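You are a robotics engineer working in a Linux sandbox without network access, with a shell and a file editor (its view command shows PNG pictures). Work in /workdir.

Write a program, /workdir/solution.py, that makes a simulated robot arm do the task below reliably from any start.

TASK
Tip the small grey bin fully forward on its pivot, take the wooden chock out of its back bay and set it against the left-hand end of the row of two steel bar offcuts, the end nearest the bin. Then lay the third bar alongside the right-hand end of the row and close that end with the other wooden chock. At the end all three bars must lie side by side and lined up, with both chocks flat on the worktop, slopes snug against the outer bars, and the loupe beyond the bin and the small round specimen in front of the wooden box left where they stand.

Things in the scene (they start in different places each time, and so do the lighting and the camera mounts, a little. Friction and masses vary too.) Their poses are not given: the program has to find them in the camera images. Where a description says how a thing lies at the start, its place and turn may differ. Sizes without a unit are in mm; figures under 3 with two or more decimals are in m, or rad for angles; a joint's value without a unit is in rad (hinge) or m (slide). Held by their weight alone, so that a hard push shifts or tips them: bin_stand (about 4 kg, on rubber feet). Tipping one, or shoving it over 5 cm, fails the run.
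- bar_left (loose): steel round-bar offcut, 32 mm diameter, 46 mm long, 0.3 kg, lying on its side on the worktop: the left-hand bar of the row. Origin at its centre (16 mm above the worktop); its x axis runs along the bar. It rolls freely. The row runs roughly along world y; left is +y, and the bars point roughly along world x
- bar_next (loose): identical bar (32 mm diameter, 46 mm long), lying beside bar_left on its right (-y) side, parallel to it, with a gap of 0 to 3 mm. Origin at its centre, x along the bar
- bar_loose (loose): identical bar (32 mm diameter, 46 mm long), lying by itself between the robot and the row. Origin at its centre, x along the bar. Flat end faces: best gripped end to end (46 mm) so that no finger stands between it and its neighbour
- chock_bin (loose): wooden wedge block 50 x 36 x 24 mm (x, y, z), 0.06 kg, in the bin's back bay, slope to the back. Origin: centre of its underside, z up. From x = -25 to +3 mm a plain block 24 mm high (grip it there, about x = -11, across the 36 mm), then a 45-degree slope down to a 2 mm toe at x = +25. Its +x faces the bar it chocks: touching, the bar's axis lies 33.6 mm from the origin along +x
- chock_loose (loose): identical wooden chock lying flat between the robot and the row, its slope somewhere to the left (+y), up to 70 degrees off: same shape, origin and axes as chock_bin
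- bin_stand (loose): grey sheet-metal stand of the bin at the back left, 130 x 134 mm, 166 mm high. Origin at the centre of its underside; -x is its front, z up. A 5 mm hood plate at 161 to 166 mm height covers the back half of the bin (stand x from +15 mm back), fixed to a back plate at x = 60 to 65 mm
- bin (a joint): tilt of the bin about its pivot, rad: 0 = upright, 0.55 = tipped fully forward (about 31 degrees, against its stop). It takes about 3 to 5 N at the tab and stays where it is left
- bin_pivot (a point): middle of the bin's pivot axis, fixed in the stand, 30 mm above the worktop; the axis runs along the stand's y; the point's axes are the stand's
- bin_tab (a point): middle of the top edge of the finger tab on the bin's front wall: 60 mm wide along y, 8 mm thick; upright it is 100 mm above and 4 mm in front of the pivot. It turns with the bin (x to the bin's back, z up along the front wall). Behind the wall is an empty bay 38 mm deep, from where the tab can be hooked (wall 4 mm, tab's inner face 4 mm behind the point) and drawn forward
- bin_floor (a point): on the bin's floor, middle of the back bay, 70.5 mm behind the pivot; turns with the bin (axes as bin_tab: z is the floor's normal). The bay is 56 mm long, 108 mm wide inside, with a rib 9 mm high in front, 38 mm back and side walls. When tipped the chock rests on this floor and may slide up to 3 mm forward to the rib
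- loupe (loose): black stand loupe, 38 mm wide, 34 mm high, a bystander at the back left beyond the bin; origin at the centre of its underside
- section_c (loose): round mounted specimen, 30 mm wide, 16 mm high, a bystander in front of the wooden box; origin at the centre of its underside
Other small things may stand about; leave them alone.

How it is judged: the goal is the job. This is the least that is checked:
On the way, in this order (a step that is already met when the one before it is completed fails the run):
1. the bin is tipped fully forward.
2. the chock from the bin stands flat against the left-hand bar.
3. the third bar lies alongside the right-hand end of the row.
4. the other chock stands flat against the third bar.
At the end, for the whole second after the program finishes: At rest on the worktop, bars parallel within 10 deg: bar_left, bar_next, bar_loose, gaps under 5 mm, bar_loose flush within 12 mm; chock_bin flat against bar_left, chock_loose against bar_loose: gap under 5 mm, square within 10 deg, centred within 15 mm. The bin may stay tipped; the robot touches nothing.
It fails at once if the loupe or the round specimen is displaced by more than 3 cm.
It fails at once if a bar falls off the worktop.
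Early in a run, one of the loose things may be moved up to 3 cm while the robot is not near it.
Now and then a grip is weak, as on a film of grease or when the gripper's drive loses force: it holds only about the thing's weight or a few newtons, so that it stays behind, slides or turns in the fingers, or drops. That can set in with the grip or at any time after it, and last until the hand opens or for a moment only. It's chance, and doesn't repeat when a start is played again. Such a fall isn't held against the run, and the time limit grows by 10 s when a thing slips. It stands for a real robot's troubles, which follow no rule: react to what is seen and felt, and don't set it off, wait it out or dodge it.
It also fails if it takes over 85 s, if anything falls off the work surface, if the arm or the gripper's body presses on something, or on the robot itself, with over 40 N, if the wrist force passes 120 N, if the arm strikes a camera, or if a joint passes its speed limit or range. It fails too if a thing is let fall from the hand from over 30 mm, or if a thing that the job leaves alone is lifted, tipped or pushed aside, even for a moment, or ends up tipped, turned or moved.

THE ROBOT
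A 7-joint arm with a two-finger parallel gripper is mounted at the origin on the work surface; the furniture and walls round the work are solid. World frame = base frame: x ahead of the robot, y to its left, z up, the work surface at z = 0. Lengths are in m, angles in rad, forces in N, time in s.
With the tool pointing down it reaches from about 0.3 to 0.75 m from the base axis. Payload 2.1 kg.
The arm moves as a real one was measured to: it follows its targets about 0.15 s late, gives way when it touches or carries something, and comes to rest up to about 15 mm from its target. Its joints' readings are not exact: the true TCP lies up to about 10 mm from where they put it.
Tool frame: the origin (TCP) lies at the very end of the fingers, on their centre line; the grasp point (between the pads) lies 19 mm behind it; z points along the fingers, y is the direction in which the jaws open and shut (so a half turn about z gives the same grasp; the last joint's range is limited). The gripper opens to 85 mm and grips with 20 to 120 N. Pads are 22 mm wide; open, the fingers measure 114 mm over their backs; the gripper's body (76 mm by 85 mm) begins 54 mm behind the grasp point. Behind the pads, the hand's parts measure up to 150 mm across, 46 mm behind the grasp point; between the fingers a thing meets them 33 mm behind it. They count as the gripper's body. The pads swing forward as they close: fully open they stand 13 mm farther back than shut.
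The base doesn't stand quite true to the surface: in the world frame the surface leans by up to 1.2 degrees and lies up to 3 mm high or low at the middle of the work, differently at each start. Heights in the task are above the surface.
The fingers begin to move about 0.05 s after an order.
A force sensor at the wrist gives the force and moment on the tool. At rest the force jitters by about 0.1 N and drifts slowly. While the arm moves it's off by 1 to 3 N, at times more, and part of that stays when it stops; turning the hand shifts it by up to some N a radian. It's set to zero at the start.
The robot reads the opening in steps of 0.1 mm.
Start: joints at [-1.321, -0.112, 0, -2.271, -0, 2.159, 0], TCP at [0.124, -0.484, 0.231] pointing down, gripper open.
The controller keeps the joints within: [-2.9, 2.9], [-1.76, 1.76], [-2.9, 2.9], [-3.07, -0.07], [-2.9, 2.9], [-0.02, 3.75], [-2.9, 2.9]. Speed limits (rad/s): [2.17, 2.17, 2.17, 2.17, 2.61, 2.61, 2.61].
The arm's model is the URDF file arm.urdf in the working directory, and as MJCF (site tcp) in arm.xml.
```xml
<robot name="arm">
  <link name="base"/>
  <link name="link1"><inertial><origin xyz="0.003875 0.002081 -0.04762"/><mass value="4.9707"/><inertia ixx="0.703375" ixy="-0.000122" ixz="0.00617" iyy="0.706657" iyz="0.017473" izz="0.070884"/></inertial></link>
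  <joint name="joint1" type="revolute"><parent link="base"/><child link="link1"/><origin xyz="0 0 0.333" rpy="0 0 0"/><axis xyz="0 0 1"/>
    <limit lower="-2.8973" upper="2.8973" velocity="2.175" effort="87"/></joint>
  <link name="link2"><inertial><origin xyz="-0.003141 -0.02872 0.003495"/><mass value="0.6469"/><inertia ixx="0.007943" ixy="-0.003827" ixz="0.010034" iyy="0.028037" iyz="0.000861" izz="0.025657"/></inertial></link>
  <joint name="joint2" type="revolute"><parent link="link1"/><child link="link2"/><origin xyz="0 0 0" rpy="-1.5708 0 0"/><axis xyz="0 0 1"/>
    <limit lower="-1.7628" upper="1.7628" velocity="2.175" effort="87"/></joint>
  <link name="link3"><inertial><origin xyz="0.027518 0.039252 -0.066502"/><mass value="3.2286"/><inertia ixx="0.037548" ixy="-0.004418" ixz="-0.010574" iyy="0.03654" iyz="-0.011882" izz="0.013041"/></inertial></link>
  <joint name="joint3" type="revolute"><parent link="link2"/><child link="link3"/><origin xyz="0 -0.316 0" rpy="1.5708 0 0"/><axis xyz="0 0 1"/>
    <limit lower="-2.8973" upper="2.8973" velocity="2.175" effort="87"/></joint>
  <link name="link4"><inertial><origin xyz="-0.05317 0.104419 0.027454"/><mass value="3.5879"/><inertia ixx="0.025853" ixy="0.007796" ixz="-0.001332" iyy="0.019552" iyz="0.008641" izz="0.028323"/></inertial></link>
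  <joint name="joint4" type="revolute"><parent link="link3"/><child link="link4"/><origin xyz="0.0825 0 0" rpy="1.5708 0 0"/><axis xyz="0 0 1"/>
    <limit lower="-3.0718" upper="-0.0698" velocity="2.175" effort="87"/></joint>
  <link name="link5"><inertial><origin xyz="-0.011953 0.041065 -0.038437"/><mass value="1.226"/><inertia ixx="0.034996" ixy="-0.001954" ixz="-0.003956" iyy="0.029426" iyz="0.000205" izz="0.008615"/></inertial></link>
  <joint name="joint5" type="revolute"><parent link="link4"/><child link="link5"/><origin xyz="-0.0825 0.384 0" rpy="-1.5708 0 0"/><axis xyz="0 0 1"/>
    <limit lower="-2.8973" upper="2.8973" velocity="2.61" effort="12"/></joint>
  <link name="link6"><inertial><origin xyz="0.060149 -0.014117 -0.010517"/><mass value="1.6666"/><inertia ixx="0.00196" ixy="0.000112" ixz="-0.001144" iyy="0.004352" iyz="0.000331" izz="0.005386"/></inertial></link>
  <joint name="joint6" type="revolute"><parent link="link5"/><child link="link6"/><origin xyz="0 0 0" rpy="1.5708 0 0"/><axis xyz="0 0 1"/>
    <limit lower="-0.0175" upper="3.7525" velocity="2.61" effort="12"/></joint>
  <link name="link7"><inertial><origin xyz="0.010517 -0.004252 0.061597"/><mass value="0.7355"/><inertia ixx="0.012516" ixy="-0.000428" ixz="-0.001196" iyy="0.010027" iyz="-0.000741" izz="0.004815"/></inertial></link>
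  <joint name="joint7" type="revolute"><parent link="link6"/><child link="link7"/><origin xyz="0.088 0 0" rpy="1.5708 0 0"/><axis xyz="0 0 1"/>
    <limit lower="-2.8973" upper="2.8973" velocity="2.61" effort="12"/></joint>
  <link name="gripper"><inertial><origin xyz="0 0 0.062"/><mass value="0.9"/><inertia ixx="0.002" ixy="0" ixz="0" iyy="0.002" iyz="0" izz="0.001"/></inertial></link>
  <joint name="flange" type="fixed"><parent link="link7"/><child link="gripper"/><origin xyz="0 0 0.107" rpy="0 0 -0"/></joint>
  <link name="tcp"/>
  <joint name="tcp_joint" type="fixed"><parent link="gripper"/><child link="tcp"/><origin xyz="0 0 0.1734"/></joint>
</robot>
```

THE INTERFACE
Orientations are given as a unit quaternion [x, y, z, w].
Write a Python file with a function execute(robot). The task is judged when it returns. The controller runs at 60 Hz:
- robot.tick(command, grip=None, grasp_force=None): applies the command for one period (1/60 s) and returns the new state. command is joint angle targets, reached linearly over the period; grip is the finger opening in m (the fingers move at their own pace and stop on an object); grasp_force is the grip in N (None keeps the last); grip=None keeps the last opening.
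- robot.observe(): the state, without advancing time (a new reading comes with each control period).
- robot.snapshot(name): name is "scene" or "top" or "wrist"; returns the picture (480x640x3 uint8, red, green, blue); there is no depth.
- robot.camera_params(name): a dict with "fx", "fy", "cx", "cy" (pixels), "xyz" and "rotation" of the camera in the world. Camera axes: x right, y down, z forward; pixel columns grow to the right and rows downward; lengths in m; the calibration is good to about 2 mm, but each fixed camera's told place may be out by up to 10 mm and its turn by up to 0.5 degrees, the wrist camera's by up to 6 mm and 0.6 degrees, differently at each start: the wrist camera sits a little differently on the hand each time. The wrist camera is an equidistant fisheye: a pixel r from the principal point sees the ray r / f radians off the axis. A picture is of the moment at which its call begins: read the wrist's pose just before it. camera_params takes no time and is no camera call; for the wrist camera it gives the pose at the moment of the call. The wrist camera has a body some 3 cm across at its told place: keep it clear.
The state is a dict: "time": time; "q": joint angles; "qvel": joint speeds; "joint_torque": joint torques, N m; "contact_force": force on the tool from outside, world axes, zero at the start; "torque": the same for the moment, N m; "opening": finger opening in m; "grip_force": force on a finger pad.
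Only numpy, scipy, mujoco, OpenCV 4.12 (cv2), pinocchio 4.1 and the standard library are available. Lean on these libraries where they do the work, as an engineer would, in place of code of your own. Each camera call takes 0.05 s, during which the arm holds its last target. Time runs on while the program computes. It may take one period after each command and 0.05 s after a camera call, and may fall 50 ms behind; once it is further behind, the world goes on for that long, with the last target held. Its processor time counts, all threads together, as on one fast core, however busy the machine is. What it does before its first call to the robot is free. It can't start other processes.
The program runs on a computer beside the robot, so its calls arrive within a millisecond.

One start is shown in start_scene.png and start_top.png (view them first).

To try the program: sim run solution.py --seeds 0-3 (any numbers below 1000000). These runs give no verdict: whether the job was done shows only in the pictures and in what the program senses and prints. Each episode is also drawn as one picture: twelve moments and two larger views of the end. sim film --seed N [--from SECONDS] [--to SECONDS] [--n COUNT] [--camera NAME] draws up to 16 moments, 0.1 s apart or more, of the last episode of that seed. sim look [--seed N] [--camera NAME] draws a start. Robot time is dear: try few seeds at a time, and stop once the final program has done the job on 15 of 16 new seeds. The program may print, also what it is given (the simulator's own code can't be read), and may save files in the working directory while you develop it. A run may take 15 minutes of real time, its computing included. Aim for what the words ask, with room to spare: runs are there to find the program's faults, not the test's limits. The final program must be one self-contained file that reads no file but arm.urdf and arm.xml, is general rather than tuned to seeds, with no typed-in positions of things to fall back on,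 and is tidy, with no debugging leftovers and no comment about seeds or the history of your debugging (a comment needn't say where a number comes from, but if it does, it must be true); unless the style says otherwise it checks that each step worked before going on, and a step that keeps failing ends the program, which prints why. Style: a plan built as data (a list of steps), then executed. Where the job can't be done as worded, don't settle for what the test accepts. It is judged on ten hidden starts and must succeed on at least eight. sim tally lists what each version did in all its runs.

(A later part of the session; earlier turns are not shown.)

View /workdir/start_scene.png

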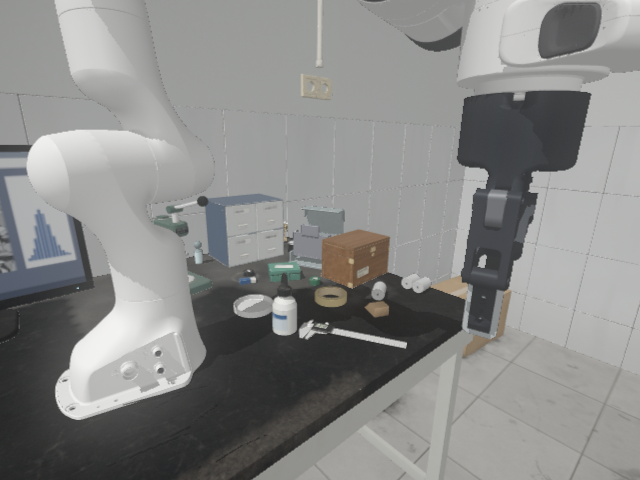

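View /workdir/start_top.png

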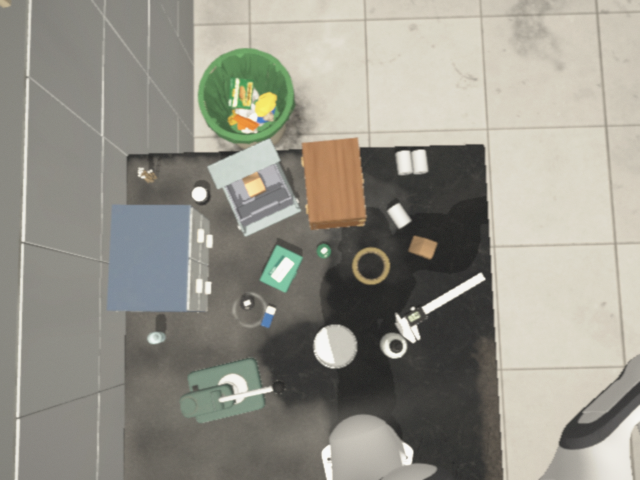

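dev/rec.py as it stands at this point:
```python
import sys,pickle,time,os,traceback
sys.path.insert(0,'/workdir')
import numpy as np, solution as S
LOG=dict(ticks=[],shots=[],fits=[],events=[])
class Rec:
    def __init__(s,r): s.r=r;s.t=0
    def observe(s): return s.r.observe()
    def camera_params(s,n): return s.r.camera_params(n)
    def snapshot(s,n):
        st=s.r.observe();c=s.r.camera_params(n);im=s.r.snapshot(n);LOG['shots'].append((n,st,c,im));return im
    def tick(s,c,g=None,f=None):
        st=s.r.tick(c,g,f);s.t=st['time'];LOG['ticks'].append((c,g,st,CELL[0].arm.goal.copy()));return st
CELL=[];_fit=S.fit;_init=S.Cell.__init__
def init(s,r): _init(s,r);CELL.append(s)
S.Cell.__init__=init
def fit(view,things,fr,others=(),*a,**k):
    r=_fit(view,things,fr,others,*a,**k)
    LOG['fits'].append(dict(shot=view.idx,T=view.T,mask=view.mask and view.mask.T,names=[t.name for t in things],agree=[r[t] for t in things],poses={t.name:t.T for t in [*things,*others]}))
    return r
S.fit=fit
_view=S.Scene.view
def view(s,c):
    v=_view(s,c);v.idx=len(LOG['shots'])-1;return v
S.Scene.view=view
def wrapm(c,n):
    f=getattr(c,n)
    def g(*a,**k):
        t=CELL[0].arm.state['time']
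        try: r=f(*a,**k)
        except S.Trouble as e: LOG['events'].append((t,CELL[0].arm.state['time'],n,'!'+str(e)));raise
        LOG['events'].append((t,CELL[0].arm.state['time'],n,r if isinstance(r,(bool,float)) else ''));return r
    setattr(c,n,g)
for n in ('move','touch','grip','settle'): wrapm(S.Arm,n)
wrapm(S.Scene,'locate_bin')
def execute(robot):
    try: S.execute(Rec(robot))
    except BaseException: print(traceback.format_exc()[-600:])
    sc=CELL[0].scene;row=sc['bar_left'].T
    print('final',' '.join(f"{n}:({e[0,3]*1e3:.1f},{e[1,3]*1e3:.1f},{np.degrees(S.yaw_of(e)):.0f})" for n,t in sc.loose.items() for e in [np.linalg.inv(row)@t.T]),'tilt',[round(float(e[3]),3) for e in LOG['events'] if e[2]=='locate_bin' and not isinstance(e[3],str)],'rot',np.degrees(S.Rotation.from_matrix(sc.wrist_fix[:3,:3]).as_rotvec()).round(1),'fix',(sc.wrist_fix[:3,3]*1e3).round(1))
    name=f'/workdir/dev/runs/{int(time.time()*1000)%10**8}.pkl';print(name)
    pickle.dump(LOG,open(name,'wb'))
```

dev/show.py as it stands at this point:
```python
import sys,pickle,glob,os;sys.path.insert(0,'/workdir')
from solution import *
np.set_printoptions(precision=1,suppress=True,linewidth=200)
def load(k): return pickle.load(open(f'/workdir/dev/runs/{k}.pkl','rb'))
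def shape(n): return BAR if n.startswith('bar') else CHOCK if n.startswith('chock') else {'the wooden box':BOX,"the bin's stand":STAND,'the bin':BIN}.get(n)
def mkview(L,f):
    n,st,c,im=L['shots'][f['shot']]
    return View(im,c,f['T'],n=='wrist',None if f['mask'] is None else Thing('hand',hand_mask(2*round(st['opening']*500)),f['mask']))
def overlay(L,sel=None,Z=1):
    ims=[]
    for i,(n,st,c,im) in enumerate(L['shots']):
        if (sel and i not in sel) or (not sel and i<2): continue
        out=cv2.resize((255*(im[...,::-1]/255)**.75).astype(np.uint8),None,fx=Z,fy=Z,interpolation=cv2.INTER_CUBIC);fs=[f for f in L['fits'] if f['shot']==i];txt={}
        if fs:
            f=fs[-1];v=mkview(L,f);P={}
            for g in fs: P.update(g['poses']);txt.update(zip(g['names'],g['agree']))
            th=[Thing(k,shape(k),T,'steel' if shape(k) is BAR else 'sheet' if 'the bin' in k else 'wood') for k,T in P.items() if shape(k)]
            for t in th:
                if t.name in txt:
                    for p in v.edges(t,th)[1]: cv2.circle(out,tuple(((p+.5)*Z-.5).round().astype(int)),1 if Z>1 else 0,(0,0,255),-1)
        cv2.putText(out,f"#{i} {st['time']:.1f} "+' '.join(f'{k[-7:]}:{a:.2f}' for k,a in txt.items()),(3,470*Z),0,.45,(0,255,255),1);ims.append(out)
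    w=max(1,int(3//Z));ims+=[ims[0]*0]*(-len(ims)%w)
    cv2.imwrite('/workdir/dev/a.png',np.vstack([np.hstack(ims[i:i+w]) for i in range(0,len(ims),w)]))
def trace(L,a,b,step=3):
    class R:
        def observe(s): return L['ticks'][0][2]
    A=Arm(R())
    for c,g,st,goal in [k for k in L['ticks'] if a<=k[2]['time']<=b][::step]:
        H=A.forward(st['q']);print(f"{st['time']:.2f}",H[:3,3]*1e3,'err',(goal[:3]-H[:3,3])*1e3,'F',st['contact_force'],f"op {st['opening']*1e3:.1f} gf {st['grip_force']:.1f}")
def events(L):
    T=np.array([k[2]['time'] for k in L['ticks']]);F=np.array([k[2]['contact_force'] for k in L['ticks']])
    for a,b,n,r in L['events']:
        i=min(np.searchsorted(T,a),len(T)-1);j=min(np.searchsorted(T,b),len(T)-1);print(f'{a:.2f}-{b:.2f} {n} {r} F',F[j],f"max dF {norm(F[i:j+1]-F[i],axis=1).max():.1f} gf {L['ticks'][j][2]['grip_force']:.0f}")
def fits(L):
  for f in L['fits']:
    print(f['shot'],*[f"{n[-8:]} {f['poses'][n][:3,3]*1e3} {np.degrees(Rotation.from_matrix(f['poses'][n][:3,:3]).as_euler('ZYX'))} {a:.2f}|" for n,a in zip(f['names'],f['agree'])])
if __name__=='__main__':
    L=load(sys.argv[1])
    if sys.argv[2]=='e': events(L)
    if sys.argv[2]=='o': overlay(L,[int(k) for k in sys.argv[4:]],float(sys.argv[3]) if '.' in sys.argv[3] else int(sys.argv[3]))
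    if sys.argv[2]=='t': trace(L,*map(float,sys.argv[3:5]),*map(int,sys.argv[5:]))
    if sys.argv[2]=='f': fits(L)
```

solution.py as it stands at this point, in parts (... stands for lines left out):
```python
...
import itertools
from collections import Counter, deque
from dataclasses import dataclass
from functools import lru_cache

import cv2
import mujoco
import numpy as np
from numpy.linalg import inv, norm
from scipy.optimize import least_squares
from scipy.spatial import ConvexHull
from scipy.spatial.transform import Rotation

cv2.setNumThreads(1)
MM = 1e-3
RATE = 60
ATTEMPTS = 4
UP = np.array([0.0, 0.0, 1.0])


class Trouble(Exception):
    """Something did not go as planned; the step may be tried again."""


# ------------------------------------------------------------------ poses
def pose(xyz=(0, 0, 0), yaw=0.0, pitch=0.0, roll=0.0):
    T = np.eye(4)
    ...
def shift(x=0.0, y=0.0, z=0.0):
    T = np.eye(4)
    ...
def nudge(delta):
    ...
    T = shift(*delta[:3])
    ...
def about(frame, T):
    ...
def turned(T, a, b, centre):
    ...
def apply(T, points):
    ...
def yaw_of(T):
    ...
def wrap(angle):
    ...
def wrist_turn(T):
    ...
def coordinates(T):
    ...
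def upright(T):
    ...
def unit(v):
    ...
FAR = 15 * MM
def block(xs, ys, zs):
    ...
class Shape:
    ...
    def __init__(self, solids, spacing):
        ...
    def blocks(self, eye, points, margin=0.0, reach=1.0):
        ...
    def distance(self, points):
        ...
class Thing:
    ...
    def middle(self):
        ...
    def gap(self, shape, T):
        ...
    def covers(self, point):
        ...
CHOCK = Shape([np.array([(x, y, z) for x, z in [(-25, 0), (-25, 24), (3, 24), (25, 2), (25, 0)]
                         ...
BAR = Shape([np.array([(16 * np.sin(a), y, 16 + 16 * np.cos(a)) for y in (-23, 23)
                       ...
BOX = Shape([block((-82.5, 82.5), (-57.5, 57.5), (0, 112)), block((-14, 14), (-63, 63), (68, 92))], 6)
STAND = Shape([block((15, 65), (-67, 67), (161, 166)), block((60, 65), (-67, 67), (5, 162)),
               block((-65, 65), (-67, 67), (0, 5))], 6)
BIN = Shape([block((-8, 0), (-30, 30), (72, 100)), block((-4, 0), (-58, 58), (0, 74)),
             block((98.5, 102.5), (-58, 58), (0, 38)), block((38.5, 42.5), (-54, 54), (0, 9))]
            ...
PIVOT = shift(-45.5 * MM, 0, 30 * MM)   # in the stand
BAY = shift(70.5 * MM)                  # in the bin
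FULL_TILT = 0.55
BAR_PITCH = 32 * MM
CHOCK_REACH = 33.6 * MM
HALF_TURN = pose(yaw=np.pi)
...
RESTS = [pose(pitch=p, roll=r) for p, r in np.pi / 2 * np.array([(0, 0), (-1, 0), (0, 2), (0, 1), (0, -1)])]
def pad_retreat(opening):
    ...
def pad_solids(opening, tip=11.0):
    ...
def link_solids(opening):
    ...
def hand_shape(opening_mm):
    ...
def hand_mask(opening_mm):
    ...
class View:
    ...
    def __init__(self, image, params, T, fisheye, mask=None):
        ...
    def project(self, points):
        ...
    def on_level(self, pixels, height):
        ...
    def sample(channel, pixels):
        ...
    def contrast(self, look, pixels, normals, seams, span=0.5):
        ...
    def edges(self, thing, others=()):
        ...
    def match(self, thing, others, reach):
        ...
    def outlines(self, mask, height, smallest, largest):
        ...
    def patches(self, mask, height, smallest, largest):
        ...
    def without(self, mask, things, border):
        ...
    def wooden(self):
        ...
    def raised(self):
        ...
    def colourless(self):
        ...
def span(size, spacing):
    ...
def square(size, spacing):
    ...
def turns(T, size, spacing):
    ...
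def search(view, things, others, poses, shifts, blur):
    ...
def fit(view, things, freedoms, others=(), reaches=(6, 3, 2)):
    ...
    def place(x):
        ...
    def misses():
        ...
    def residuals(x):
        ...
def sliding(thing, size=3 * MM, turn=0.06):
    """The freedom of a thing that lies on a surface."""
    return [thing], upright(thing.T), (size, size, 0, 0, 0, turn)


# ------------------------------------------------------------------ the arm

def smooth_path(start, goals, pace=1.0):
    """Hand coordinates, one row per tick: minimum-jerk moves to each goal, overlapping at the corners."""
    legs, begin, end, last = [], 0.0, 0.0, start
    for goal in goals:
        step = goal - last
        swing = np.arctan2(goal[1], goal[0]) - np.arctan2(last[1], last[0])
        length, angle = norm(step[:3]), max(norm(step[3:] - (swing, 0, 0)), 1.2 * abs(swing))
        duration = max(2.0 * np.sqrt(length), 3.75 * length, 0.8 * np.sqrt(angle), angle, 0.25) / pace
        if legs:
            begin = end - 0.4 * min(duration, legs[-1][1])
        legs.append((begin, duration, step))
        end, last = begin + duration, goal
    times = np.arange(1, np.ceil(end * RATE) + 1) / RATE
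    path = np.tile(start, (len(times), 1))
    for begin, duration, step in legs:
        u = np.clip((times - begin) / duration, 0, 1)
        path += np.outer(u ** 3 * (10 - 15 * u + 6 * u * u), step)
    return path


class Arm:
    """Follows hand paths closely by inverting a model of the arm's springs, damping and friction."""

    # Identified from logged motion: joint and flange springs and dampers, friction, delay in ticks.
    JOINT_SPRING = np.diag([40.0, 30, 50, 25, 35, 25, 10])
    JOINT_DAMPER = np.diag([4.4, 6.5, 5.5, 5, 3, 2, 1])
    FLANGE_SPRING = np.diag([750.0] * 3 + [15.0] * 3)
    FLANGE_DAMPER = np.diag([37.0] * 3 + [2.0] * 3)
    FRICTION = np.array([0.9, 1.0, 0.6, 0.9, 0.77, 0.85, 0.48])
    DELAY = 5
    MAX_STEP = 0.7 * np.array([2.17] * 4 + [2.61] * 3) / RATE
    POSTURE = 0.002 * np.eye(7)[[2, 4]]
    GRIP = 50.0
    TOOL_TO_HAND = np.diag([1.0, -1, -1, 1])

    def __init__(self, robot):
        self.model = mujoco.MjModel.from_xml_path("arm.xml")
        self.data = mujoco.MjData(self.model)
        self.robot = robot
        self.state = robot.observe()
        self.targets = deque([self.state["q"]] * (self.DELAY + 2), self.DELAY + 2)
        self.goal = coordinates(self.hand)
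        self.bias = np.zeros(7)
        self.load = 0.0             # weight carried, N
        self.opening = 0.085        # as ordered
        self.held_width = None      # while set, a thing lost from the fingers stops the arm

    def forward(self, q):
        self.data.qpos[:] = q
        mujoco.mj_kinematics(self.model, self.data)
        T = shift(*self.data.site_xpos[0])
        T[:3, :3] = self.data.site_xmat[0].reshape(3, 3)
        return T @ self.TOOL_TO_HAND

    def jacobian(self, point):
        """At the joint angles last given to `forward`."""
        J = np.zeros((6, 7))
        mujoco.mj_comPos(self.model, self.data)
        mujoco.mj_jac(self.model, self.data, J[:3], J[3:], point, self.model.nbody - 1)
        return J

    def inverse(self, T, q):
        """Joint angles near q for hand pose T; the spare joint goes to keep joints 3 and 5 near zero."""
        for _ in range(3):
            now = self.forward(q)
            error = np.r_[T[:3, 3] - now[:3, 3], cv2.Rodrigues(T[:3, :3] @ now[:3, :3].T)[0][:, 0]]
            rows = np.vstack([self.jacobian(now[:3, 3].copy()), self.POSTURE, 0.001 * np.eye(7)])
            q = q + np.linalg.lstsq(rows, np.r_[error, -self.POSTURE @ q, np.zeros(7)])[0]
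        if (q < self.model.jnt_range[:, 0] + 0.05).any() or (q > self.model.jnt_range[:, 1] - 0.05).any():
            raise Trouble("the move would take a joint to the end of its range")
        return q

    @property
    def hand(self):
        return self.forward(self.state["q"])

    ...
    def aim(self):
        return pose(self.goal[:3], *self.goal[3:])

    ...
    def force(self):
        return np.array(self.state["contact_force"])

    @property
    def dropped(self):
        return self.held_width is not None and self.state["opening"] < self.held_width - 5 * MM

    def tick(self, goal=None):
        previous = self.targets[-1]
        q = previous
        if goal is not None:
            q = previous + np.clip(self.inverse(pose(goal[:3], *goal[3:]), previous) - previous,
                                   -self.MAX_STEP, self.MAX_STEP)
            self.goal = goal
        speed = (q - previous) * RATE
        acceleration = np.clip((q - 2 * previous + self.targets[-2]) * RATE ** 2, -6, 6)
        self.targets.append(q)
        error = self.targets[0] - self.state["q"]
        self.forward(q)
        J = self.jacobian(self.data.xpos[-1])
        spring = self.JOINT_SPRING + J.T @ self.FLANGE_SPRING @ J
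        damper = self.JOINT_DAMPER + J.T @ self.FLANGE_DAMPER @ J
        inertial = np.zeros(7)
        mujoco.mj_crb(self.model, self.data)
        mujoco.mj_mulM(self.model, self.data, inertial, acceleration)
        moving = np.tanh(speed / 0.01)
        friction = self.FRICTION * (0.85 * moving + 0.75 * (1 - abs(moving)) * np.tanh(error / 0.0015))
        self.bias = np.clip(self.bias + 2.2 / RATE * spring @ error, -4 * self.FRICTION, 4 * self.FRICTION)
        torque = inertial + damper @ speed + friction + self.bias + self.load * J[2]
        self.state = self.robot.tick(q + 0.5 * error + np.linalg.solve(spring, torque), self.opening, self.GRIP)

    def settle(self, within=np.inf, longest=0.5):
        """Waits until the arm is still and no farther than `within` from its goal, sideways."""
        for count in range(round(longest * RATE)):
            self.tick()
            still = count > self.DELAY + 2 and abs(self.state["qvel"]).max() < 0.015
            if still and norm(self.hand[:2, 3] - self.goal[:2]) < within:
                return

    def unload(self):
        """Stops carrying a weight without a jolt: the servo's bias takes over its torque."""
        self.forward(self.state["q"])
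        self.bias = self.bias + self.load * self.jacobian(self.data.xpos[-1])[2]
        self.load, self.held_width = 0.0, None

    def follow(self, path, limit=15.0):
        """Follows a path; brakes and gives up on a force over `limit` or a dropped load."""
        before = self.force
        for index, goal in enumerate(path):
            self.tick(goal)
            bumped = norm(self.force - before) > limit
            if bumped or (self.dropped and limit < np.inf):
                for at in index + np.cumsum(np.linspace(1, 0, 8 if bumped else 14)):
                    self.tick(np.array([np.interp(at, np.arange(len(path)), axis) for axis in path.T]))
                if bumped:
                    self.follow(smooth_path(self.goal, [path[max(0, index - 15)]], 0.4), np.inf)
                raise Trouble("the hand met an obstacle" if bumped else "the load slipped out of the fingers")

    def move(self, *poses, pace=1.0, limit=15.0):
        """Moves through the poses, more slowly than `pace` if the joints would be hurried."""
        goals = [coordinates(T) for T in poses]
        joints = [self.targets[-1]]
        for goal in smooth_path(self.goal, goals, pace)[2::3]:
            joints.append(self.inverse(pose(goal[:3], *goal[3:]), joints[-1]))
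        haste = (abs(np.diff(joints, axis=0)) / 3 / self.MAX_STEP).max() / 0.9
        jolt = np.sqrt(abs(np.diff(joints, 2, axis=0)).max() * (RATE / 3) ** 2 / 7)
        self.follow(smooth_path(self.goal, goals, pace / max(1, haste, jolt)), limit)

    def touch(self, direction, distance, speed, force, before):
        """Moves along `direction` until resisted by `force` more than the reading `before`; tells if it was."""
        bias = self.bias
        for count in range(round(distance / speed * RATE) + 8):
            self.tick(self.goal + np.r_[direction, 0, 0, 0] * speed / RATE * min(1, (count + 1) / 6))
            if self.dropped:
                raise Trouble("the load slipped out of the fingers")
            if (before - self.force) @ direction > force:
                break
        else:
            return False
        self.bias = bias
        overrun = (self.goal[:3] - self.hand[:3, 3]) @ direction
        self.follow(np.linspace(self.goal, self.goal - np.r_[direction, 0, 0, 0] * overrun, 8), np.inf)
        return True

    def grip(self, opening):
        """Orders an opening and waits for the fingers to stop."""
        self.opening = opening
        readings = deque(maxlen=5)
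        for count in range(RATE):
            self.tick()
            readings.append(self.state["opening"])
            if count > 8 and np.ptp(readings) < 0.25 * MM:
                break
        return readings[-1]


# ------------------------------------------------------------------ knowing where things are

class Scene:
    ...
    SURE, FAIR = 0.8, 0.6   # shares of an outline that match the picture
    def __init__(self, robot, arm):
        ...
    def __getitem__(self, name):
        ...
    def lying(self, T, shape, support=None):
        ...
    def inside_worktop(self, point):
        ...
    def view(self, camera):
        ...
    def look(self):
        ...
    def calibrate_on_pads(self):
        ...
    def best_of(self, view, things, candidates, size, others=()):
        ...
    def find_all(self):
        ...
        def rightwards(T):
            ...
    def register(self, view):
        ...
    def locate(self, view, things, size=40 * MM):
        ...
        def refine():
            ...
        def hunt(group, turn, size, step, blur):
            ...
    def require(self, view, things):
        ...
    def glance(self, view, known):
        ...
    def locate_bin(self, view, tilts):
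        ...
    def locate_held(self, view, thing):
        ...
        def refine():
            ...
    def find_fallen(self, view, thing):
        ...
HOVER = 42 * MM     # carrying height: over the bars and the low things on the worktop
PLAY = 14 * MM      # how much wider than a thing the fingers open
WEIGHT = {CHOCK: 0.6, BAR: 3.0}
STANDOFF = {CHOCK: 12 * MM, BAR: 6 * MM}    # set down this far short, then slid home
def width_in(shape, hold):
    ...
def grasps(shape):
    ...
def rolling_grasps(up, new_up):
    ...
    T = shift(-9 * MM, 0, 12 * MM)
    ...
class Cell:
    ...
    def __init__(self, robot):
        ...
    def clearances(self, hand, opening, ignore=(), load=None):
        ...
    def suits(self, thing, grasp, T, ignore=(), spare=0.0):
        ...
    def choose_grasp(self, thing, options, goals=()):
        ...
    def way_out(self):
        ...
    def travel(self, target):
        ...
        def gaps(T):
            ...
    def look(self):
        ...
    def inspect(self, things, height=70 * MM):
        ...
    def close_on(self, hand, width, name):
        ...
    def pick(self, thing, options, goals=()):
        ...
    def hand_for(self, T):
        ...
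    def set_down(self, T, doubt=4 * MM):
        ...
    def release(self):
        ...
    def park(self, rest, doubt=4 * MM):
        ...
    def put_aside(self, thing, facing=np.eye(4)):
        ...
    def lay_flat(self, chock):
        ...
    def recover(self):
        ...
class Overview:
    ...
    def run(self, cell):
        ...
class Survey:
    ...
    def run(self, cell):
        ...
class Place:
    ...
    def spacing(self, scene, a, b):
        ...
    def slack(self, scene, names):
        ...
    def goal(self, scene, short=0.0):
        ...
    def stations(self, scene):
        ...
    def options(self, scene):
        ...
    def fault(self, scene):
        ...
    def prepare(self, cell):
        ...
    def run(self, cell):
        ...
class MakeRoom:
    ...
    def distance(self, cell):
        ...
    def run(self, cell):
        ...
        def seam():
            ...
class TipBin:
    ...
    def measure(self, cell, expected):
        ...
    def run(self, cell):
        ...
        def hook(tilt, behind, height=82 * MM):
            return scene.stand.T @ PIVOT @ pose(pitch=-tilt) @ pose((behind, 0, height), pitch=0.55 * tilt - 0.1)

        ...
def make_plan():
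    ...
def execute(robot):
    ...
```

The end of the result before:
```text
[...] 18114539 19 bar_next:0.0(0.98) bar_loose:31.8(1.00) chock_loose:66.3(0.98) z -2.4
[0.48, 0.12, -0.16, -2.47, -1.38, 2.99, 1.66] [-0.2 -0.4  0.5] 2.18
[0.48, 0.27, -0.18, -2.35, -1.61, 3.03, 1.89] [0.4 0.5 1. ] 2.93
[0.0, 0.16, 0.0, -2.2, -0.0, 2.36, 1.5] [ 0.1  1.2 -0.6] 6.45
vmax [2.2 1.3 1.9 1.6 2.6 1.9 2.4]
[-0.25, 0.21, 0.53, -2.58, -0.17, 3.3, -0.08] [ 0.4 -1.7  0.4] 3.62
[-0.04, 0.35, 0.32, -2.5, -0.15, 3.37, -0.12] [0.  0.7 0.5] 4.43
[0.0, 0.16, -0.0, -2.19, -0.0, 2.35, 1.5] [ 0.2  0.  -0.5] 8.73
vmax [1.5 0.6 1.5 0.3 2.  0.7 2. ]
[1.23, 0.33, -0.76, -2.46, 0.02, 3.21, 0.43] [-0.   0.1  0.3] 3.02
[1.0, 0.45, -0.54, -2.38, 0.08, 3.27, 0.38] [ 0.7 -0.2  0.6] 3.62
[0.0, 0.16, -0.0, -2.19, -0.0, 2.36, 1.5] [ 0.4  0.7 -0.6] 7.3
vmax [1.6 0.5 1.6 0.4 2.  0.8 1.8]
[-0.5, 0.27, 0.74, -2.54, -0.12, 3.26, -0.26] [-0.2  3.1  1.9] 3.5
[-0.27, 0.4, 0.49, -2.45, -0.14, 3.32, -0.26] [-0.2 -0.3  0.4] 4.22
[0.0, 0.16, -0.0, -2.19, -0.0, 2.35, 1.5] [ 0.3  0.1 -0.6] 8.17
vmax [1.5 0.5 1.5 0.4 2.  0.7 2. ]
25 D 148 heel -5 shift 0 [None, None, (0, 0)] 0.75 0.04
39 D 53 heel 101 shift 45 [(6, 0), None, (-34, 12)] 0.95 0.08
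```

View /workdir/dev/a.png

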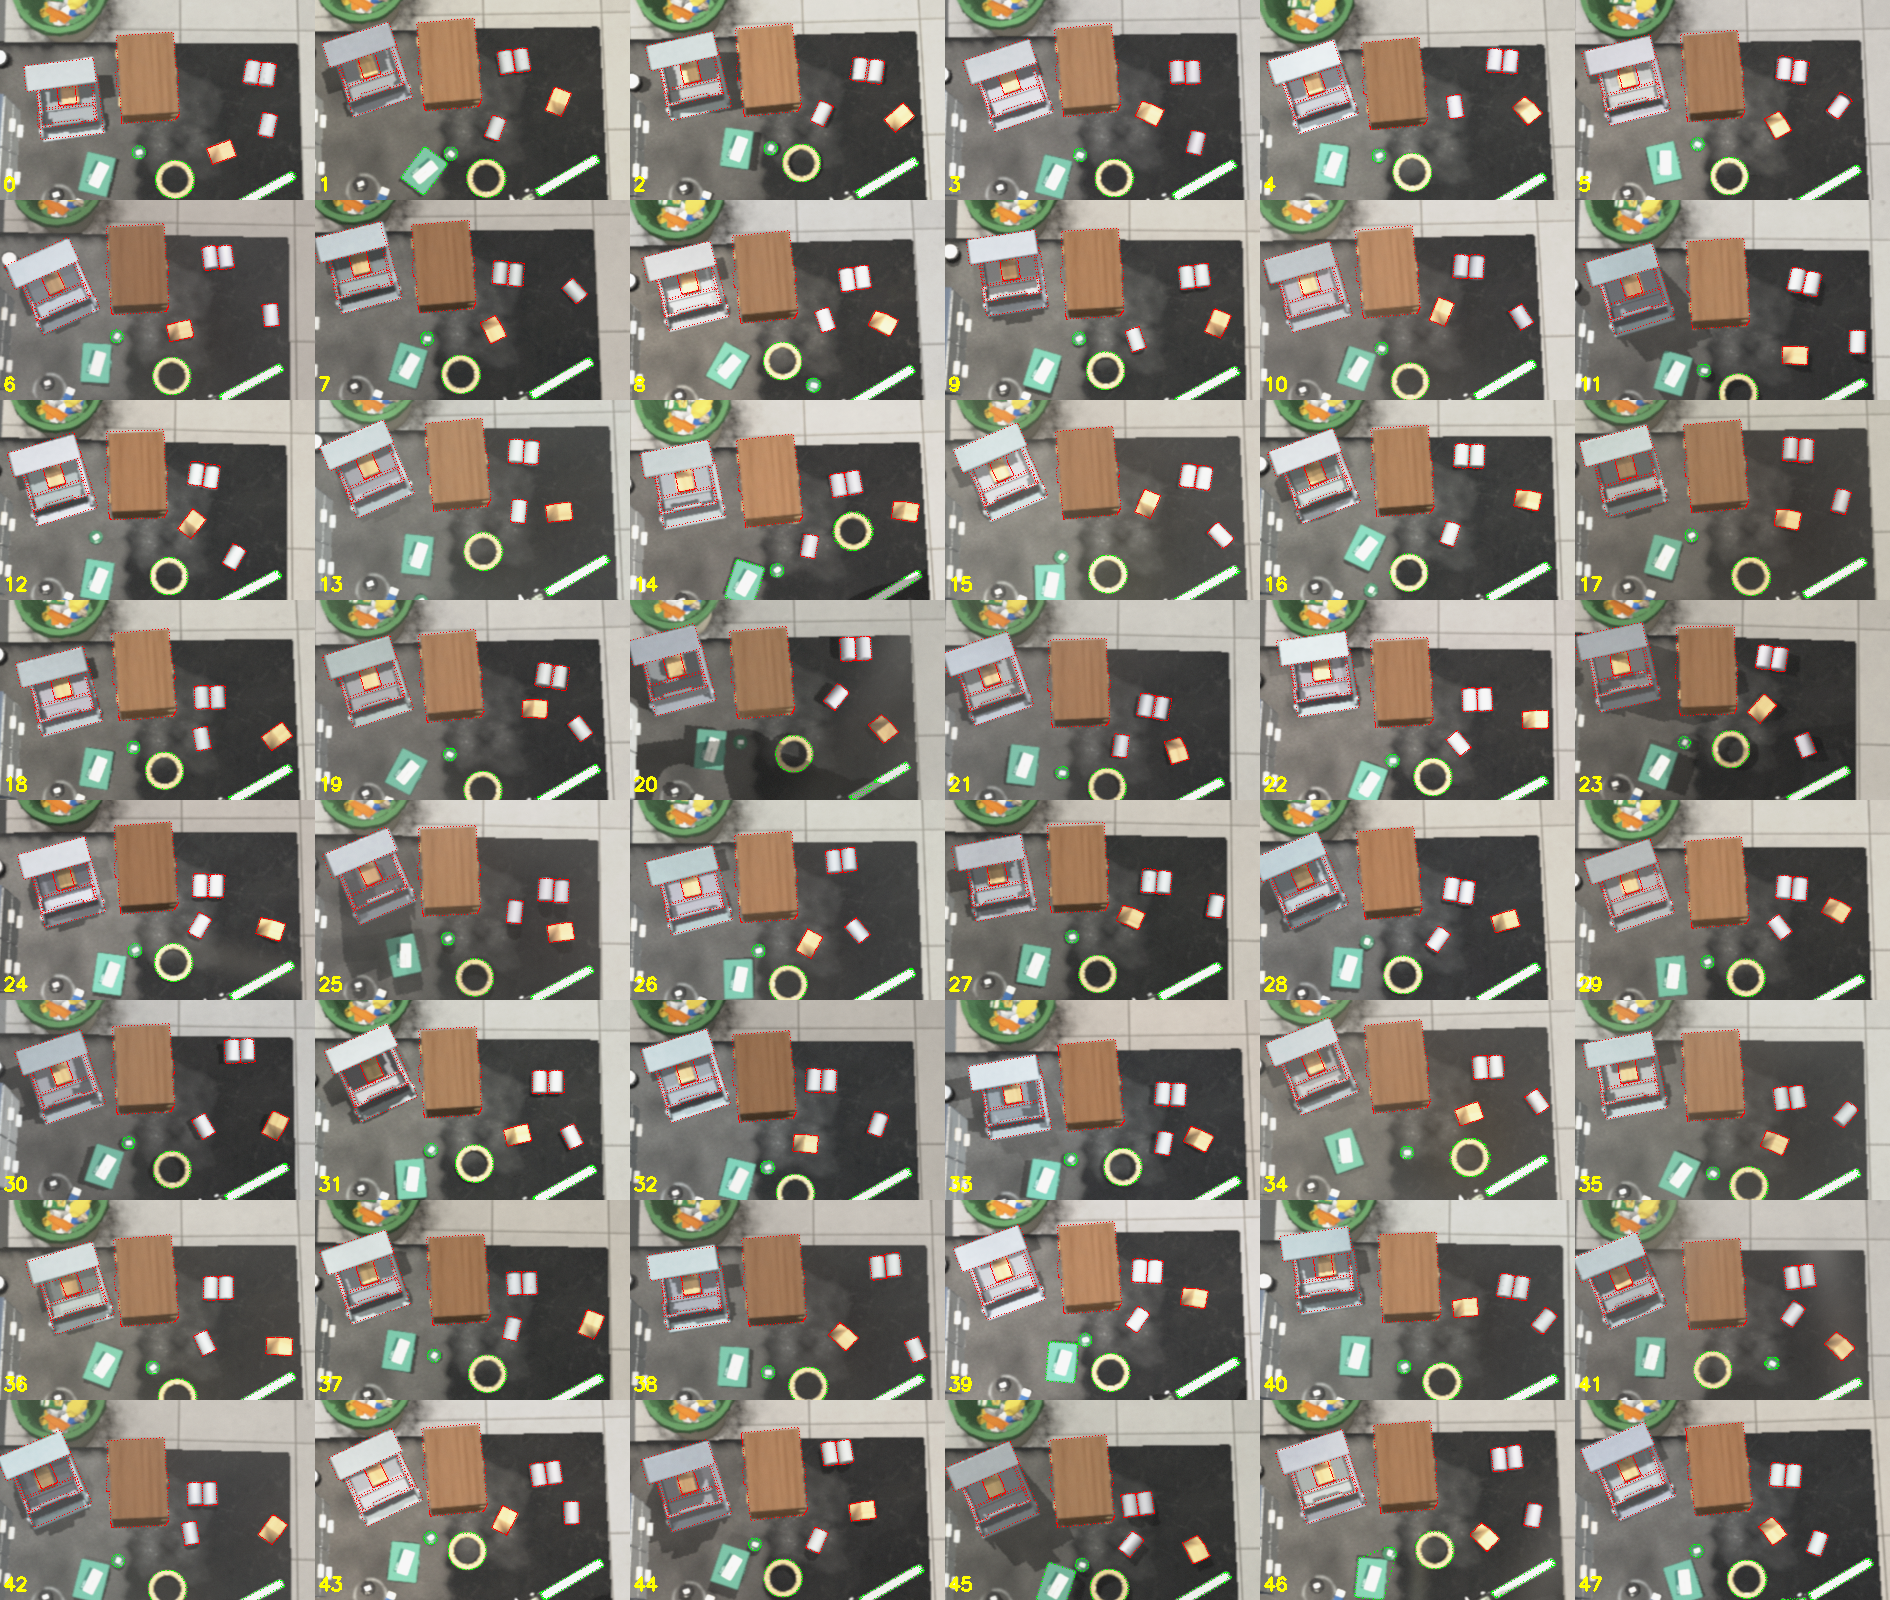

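```bash
cd /workdir; python3 - <<'E'
s=open('solution.py').read()
def rep(a,b):
    global s
    assert s.count(a)==1,(s.count(a),a)
    s=s.replace(a,b)
rep("from scipy.optimize import","from scipy.interpolate import CubicSpline\nfrom scipy.ndimage import gaussian_filter1d, maximum_filter1d\nfrom scipy.optimize import")
rep("    MAX_STEP = 0.7 * np.array([2.17] * 4 + [2.61] * 3) / RATE\n    POSTURE = 0.002 * np.eye(7)[[2, 4]]\n","    MAX_SPEED = 0.6 * np.array([2.17] * 4 + [2.61] * 3)\n    MAX_ACCELERATION = 6.0\n    POSTURE = np.array([0, 0, 1, 0, 1, 0, 0])  # the spare joint is used to keep these near zero\n")
rep("        self.goal = coordinates(self.hand)\n","")
a=s.index("    def inverse(self");b=s.index("    @property\n    def hand(self)")
s=s[:a]+'''    def inverse(self, T, q, tidy=0.0):
        """The joint angles nearest q for hand pose T, taken the share `tidy` of the way to a plain posture."""
        q = q - tidy * self.POSTURE * q
        for _ in range(3):
            now = self.forward(q)
            error = np.r_[T[:3, 3] - now[:3, 3], cv2.Rodrigues(T[:3, :3] @ now[:3, :3].T)[0][:, 0]]
            J = self.jacobian(now[:3, 3].copy())
            q = q + J.T @ np.linalg.solve(J @ J.T + 1e-5 * np.eye(6), error)
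        if (q < self.model.jnt_range[:, 0] + 0.05).any() or (q > self.model.jnt_range[:, 1] - 0.05).any():
            raise Trouble("the move would take a joint to the end of its range")
        return q

    def plan(self, poses, pace):
        """Joint targets, one row per tick, for a path through the poses, slowed where joints would be hurried."""
        start = coordinates(self.aim)
        path = smooth_path(start, [coordinates(T) for T in poses], pace)
        joints = [self.targets[-1]]
        for goal, step in zip(path, np.diff(path, axis=0, prepend=[start])):
            tidy = min(0.2, TIDY * (norm(step[:3]) + 0.15 * norm(step[3:])))
            joints.append(self.inverse(pose(goal[:3], *goal[3:]), joints[-1], tidy))
        speed = np.diff(joints, axis=0) * RATE
        acceleration = np.gradient(speed, axis=0) * RATE
        haste = np.maximum(abs(speed) / self.MAX_SPEED, np.sqrt(abs(acceleration) / self.MAX_ACCELERATION)).max(1)
        stretch = gaussian_filter1d(maximum_filter1d(np.maximum(haste, 1), 21), 7, mode="nearest")
        ticks = np.r_[0, np.cumsum(stretch)]
        return CubicSpline(ticks, joints)(np.linspace(0, ticks[-1], int(ticks[-1]) + 2)[1:])

'''+s[b:]
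rep("        return pose(self.goal[:3], *self.goal[3:])","        return self.forward(self.targets[-1])")
a=s.index("    def tick(self");b=s.index("        speed = (q - previous)")
s=s[:a]+'''    def tick(self, q=None):
        previous = self.targets[-1]
        q = previous if q is None else q
'''+s[b:]
rep("RATE ** 2, -6, 6)","RATE ** 2, -8, 8)")
rep("norm(self.hand[:2, 3] - self.goal[:2])","norm((self.hand - self.aim)[:2, 3])")
a=s.index("    def follow(self");b=s.index("    def grip(self")
s=s[:a]+'''    def move(self, *poses, pace=1.0, limit=15.0):
        """Moves through the poses; brakes and gives up on a force over `limit` or a dropped load."""
        path, before = self.plan(poses, pace), self.force
        for index, q in enumerate(path):
            self.tick(q)
            bumped = norm(self.force - before) > limit
            if bumped or self.dropped:
                course = index + np.cumsum(np.linspace(1, 0, 8 if bumped else 14))
                if bumped:
                    course = np.r_[course, course[-1] - 10 * (1 - np.cos(np.linspace(0, np.pi, 45)))]
                for at in course:
                    self.tick(np.array([np.interp(at, np.arange(len(path)), joint) for joint in path.T]))
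                raise Trouble("the hand met an obstacle" if bumped else "the load slipped out of the fingers")

    def creep(self, step):
        self.tick(self.inverse(shift(*step) @ self.aim, self.targets[-1]))

    def touch(self, direction, distance, speed, force, before):
        """Moves along `direction` until resisted by `force` more than the reading `before`; tells if it was."""
        bias = self.bias
        for count in range(round(distance / speed * RATE) + 8):
            self.creep(direction * speed / RATE * min(1, (count + 1) / 6))
            if self.dropped:
                raise Trouble("the load slipped out of the fingers")
            if (before - self.force) @ direction > force:
                break
        else:
            return False
        self.bias = bias
        overrun = (self.aim - self.hand)[:3, 3] @ direction
        for _ in range(8):
            self.creep(-direction * overrun / 8)
        return True

'''+s[b:]
rep("pitch=0.55 * tilt - 0.1)","pitch=tilt - 0.1)")
rep("ATTEMPTS = 4\n","ATTEMPTS = 4\nTIDY = 15\n")
open('solution.py','w').write(s)
s=open('dev/rec.py').read()
s=s.replace("CELL[0].arm.goal.copy()","CELL[0].arm.targets[-1]")
open('dev/rec.py','w').write(s)
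s=open('dev/show.py').read()
s=s.replace("(goal[:3]-H[:3,3])","(A.forward(goal)-H)[:3,3]")
open('dev/show.py','w').write(s)
E
cat > dev/t8.py <<'E'
import sys;sys.path.insert(0,'/workdir')
from solution import *
import solution as S
np.set_printoptions(precision=2,suppress=True,linewidth=200)
class Ideal:
    def observe(s): return dict(q=np.array([0,.1,0,-2.2,0,2.3,1.5]),opening=.085)
def run(a):
    tidy,w,yaw,xy,lean=a;S.TIDY=tidy;Arm.POSTURE=np.array([0,0,1,0,w,0,0])
    A=Arm(Ideal());Q=[];st=pose((*xy,0),yaw);bn=st@PIVOT@pose(pitch=-.55);g=bn@BAY@pose((-.0075,0,.004),pitch=lean)
    def mv(*p,pace=1):
        P=A.plan(p,pace);Q.append(P);A.targets.append(P[-1]);return np.linalg.norm((A.aim-p[-1])[:3])
    try:
        e=[mv(st@PIVOT@pose((.01,0,.17),pitch=-.1)),mv(g@shift(z=.042)),mv(g@shift(z=.034),g,pace=.55),mv(shift(*.085*bn[:3,2])@g,pace=.7)]
        T=pose((.55,-.12,.05),-1.57,lean);e.append(mv(shift(z=.135-A.aim[2,3])@A.aim,shift(z=.085)@T,T,pace=.8))
    except Trouble: return np.full(10,9.)
    R=np.vstack(Q);return np.r_[len(R)/60,abs(R[:,[0,2,4,6]]).max(0),R[:,5].max(),abs(R[-1,2]),(abs(np.diff(R,axis=0))*60/Arm.MAX_SPEED).max(),abs(np.diff(R,2,axis=0)).max()*3600,max(e)*1e3]
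from multiprocessing import Pool
with Pool(4) as P:
  for tidy,w in ((0,1),(5,1),(15,1),(15,.3),(15,3),(40,1)):
    r=np.array(P.map(run,[(tidy,w,yaw,xy,l) for yaw in np.arange(0,.6,.04) for xy in ((.51,.21),(.545,.22),(.57,.2),(.56,.24)) for l in (0,.17)]))
    ok=r[:,1]<9;print(tidy,w,'fail',(~ok).sum(),'mean',r[ok].mean(0),'max',r[ok].max(0))
E
OMP_NUM_THREADS=1 python3 dev/t8.py
```

```text
0 1 fail 1 mean [7.44 0.47 0.45 0.87 1.6  3.15 0.27 1.01 5.93 0.01] max [12.97  2.46  2.24  2.27  2.25  3.62  2.24  1.12 13.17  0.01]
5 1 fail 1 mean [7.46 0.59 0.43 0.78 1.58 3.17 0.13 1.01 5.82 0.01] max [14.32  2.66  2.43  2.19  2.14  3.5   0.57  1.09 10.5   0.01]
15 1 fail 0 mean [8.38 0.76 0.54 0.73 1.57 3.18 0.05 1.03 6.24 0.01] max [25.92  2.26  2.14  2.13  2.05  3.49  1.97  1.35 16.49  0.01]
15 0.3 fail 1 mean [7.85 0.6  0.38 0.79 1.59 3.16 0.02 1.02 5.94 0.01] max [28.12  2.1   1.99  2.2   2.12  3.48  0.12  1.4  14.34  0.01]
15 3 fail 0 mean [8.81 0.99 0.76 0.61 1.54 3.2  0.11 1.04 7.69 0.01] max [30.48  2.47  2.47  2.05  2.04  3.47  2.25  1.41 28.69  0.01]
40 1 fail 3 mean [9.5  0.86 0.63 0.67 1.56 3.19 0.05 1.04 6.82 0.01] max [54.75  2.32  2.2   2.07  2.02  3.46  0.08  1.41 23.76  0.01]
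```

```bash
cd /workdir; python3 - <<'E'
s=open('solution.py').read()
def rep(a,b):
    global s
    assert s.count(a)==1,(s.count(a),a)
    s=s.replace(a,b)
rep("TIDY = 15\n","")
rep("    POSTURE = np.array([0, 0, 1, 0, 1, 0, 0])  # the spare joint is used to keep these near zero\n","    WEIGHTS = np.array([20.0] * 3 + [1.0] * 3)   # of position against orientation\n")
a=s.index("def smooth_path(");b=s.index("class Arm:")
s=s[:a]+'''def smooth_path(start, goals, pace=1.0):
    """One row per tick of minimum-jerk moves to each goal, overlapping at the corners.

    A row holds the hand's coordinates, which set the timing, and anything to be carried along after them.
    """
    legs, begin, end, last = [], 0.0, 0.0, start
    for goal in goals:
        step = goal - last
        length, angle = norm(step[:3]), norm(step[3:6])
        duration = max(2.0 * np.sqrt(length), 3.75 * length, 0.8 * np.sqrt(angle), 0.8 * angle, 0.25) / pace
        if legs:
            begin = end - 0.4 * min(duration, legs[-1][1])
        legs.append((begin, duration, step))
        end, last = begin + duration, goal
    times = np.arange(1, np.ceil(end * RATE) + 1) / RATE
    path = np.tile(start, (len(times), 1))
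    for begin, duration, step in legs:
        u = np.clip((times - begin) / duration, 0, 1)
        path += np.outer(u ** 3 * (10 - 15 * u + 6 * u * u), step)
    return path


'''+s[b:]
a=s.index("    def inverse(self");b=s.index("        speed = np.diff(joints")
s=s[:a]+'''    def inverse(self, T, seed, pull, rounds=3):
        """Joint angles for hand pose T, pulled towards `seed`.

        Reaching into the bin straightens the wrist; the pull then trades a little of the hand's
        orientation for not spinning the joints.
        """
        q = seed
        for _ in range(rounds):
            now = self.forward(q)
            error = np.r_[T[:3, 3] - now[:3, 3], cv2.Rodrigues(T[:3, :3] @ now[:3, :3].T)[0][:, 0]]
            J = self.WEIGHTS[:, None] * self.jacobian(now[:3, 3].copy())
            step = np.linalg.solve(J.T @ J + pull ** 2 * np.eye(7),
                                   J.T @ (self.WEIGHTS * error) + pull ** 2 * (seed - q))
            q = q + step / max(1, norm(step) / 0.25)
        return q

    def joints_for(self, T, near):
        """Joint angles for T: the nearest to `near` after a short move, else those of a plain posture."""
        offset = inv(self.forward(near)) @ T
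        q = near
        if norm(offset[:3, 3]) > 0.1 or np.trace(offset[:3, :3]) < 2.98:
            azimuth = np.arctan2(T[1, 3], T[0, 3])
            q = np.array([azimuth, 0.2, 0, -2.3, 0, 2.5, -wrist_turn(T)])
        for _ in range(6):
            q = self.inverse(T, q, 0.08)
        if (q < self.model.jnt_range[:, 0] + 0.05).any() or (q > self.model.jnt_range[:, 1] - 0.05).any():
            raise Trouble("the move would take a joint to the end of its range")
        return q

    def plan(self, poses, pace):
        """Joint targets, one row per tick, for a path through the poses, slowed where joints would be hurried."""
        corners = list(itertools.accumulate(poses, lambda q, T: self.joints_for(T, q), initial=self.targets[-1]))
        start, *goals = (np.r_[coordinates(self.forward(q)), q] for q in corners)
        joints = [corners[0], *(self.inverse(pose(row[:3], *row[3:6]), row[6:], 0.2)
                                for row in smooth_path(start, goals, pace))]
'''+s[b:]
rep("self.inverse(shift(*step) @ self.aim, self.targets[-1])","self.inverse(shift(*step) @ self.aim, self.targets[-1], 0.02)")
open('solution.py','w').write(s)
s=open('dev/t8.py').read()
s=s.replace("S.TIDY=tidy;Arm.POSTURE=np.array([0,0,1,0,w,0,0])","").replace("((0,1),(5,1),(15,1),(15,.3),(15,3),(40,1))","((0,1),)")
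s=s.replace("return np.linalg.norm((A.aim-p[-1])[:3])","""H=np.array([A.forward(q) for q in P]);return norm((A.aim-p[-1])[:3,3])*1e3,np.degrees(norm(cv2.Rodrigues(A.aim[:3,:3].T@p[-1][:3,:3])[0])),np.degrees(abs(H[:,2,1]).max())""").replace("max(e)*1e3]","np.ravel(e)]").replace("np.full(10,9.)","np.full(24,9.)").replace("r[ok].mean(0),'max',r[ok].max(0))","r[ok].mean(0)[:9],'\\nmax',r[ok].max(0)[:9],'\\n',r[ok].max(0)[9:].reshape(-1,3),'\\n',r[ok].mean(0)[9:].reshape(-1,3))")
open('dev/t8.py','w').write(s)
E
OMP_NUM_THREADS=1 python3 dev/t8.py
```

```text
0 1 fail 0 mean [7.16 0.68 0.43 0.54 1.53 3.2  0.02 1.   5.78] 
max [11.82  2.26  2.    2.01  2.18  3.47  0.04  1.09 13.17] 
 [[ 0.    0.    0.25]
 [ 0.03  0.45  2.74]
 [ 0.    0.05  0.18]
 [ 0.21  1.91  1.6 ]
 [ 0.    0.   15.48]] 
 [[0.   0.   0.15]
 [0.   0.02 0.64]
 [0.   0.   0.03]
 [0.01 0.16 0.26]
 [0.   0.   2.08]]
```

```bash
cd /workdir; python3 - <<'E'
s=open('solution.py').read()
s=s.replace("""            step = np.linalg.solve(J.T @ J + pull ** 2 * np.eye(7),
                                   J.T @ (self.WEIGHTS * error) + pull ** 2 * (seed - q))""","""            step = np.linalg.solve(J.T @ J + stay, J.T @ (self.WEIGHTS * error) + stay @ (seed - q))""")
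s=s.replace("        q = seed\n","        q, stay = seed, np.diag(pull * self.RELUCTANCE) ** 2\n")
s=s.replace("    GRIP = 50.0\n","    RELUCTANCE = np.array([1, 1, 3, 1, 1, 1, 1])  # swinging the elbow out is the last resort\n    GRIP = 50.0\n")
s=s.replace("""        for _ in range(6):
            q = self.inverse(T, q, 0.08)""","""        for rounds in self.ROUNDS:
            q = self.inverse(T, q, self.PULL, rounds)""")
open('solution.py','w').write(s)
s=open('dev/t8.py').read()
s=s.replace("lean=a;","lean=a;Arm.RELUCTANCE=np.array([1,1,w,1,1,1,1]);Arm.PULL,Arm.ROUNDS=tidy").replace("((0,1),)","[(t,w) for t in ((.08,(12,3,3)),(.05,(12,3)),(.05,(12,4,4,4))) for w in (2,4)]").replace("'\\n',r[ok].max(0)[9:].reshape(-1,3),'\\n',r[ok].mean(0)[9:].reshape(-1,3)","'\\n',r[ok].max(0)[9:],'\\n',r[ok].mean(0)[9:]")
open('dev/t8.py','w').write(s)
E
OMP_NUM_THREADS=1 python3 dev/t8.py
```

```text
(0.08, (12, 3, 3)) 2 fail 0 mean [7.16 0.52 0.19 0.6  1.54 3.18 0.01 1.01 5.81] 
max [10.05  1.45  0.98  1.92  2.04  3.46  0.02  1.11 17.1 ] 
 [ 0.    0.    0.25  0.08  1.06  6.05  0.02  0.29  0.76  0.36  3.36  2.1   0.    0.   15.18] 
 [0.   0.   0.15 0.02 0.25 1.34 0.   0.03 0.16 0.06 0.71 0.51 0.   0.   2.61]
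(0.08, (12, 3, 3)) 4 fail 0 mean [7.25 0.44 0.06 0.71 1.55 3.16 0.   1.01 5.92] 
max [10.03  0.89  0.3   1.9   2.    3.46  0.01  1.1  15.6 ] 
 [ 0.    0.    0.25  0.13  2.    6.18  0.02  0.39  1.56  0.31  3.79  2.18  0.    0.   15.25] 
 [0.   0.   0.15 0.02 0.38 1.63 0.   0.07 0.24 0.05 0.73 0.49 0.   0.   2.59]
(0.05, (12, 3)) 2 fail 0 mean [7.18 0.51 0.19 0.64 1.56 3.17 0.01 1.01 5.69] 
max [10.48  1.57  1.06  2.02  2.06  3.46  0.02  1.07 12.74] 
 [ 0.    0.    0.25  0.09  0.91  4.25  0.02  0.29  0.63  1.24  3.01  1.72  0.    0.   13.99] 
 [0.   0.   0.15 0.01 0.17 1.28 0.   0.03 0.09 0.06 0.48 0.36 0.   0.   2.37]
(0.05, (12, 3)) 4 fail 0 mean [7.26 0.43 0.06 0.77 1.58 3.14 0.   1.01 5.84] 
max [10.57  0.82  0.46  2.04  2.05  3.46  0.01  1.03 14.91] 
 [ 0.    0.    0.25  0.45  1.8   4.35  0.01  0.17  1.51  0.58  3.01  2.13  0.    0.   12.12] 
 [0.   0.   0.15 0.02 0.25 1.47 0.   0.04 0.12 0.05 0.45 0.34 0.   0.   2.23]
(0.05, (12, 4, 4, 4)) 2 fail 0 mean [7.24 0.54 0.23 0.66 1.56 3.17 0.01 1.01 5.82] 
max [10.65  1.78  1.17  2.04  2.08  3.46  0.02  1.08 14.78] 
 [ 0.    0.    0.25  0.01  0.11  4.4   0.01  0.13  0.19  1.14  2.15  1.96  0.    0.   15.22] 
 [0.   0.   0.15 0.   0.01 1.3  0.   0.   0.03 0.04 0.26 0.3  0.   0.   2.35]
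(0.05, (12, 4, 4, 4)) 4 fail 0 mean [7.3  0.43 0.07 0.79 1.58 3.14 0.   1.01 5.92] 
max [10.7   0.96  0.58  2.05  2.07  3.46  0.01  1.05 14.53] 
 [ 0.    0.    0.25  0.03  0.38  4.6   0.    0.02  0.28  2.68  2.82  1.73  0.    0.   12.7 ] 
 [0.   0.   0.15 0.   0.04 1.54 0.   0.   0.03 0.08 0.36 0.29 0.   0.   2.22]
```

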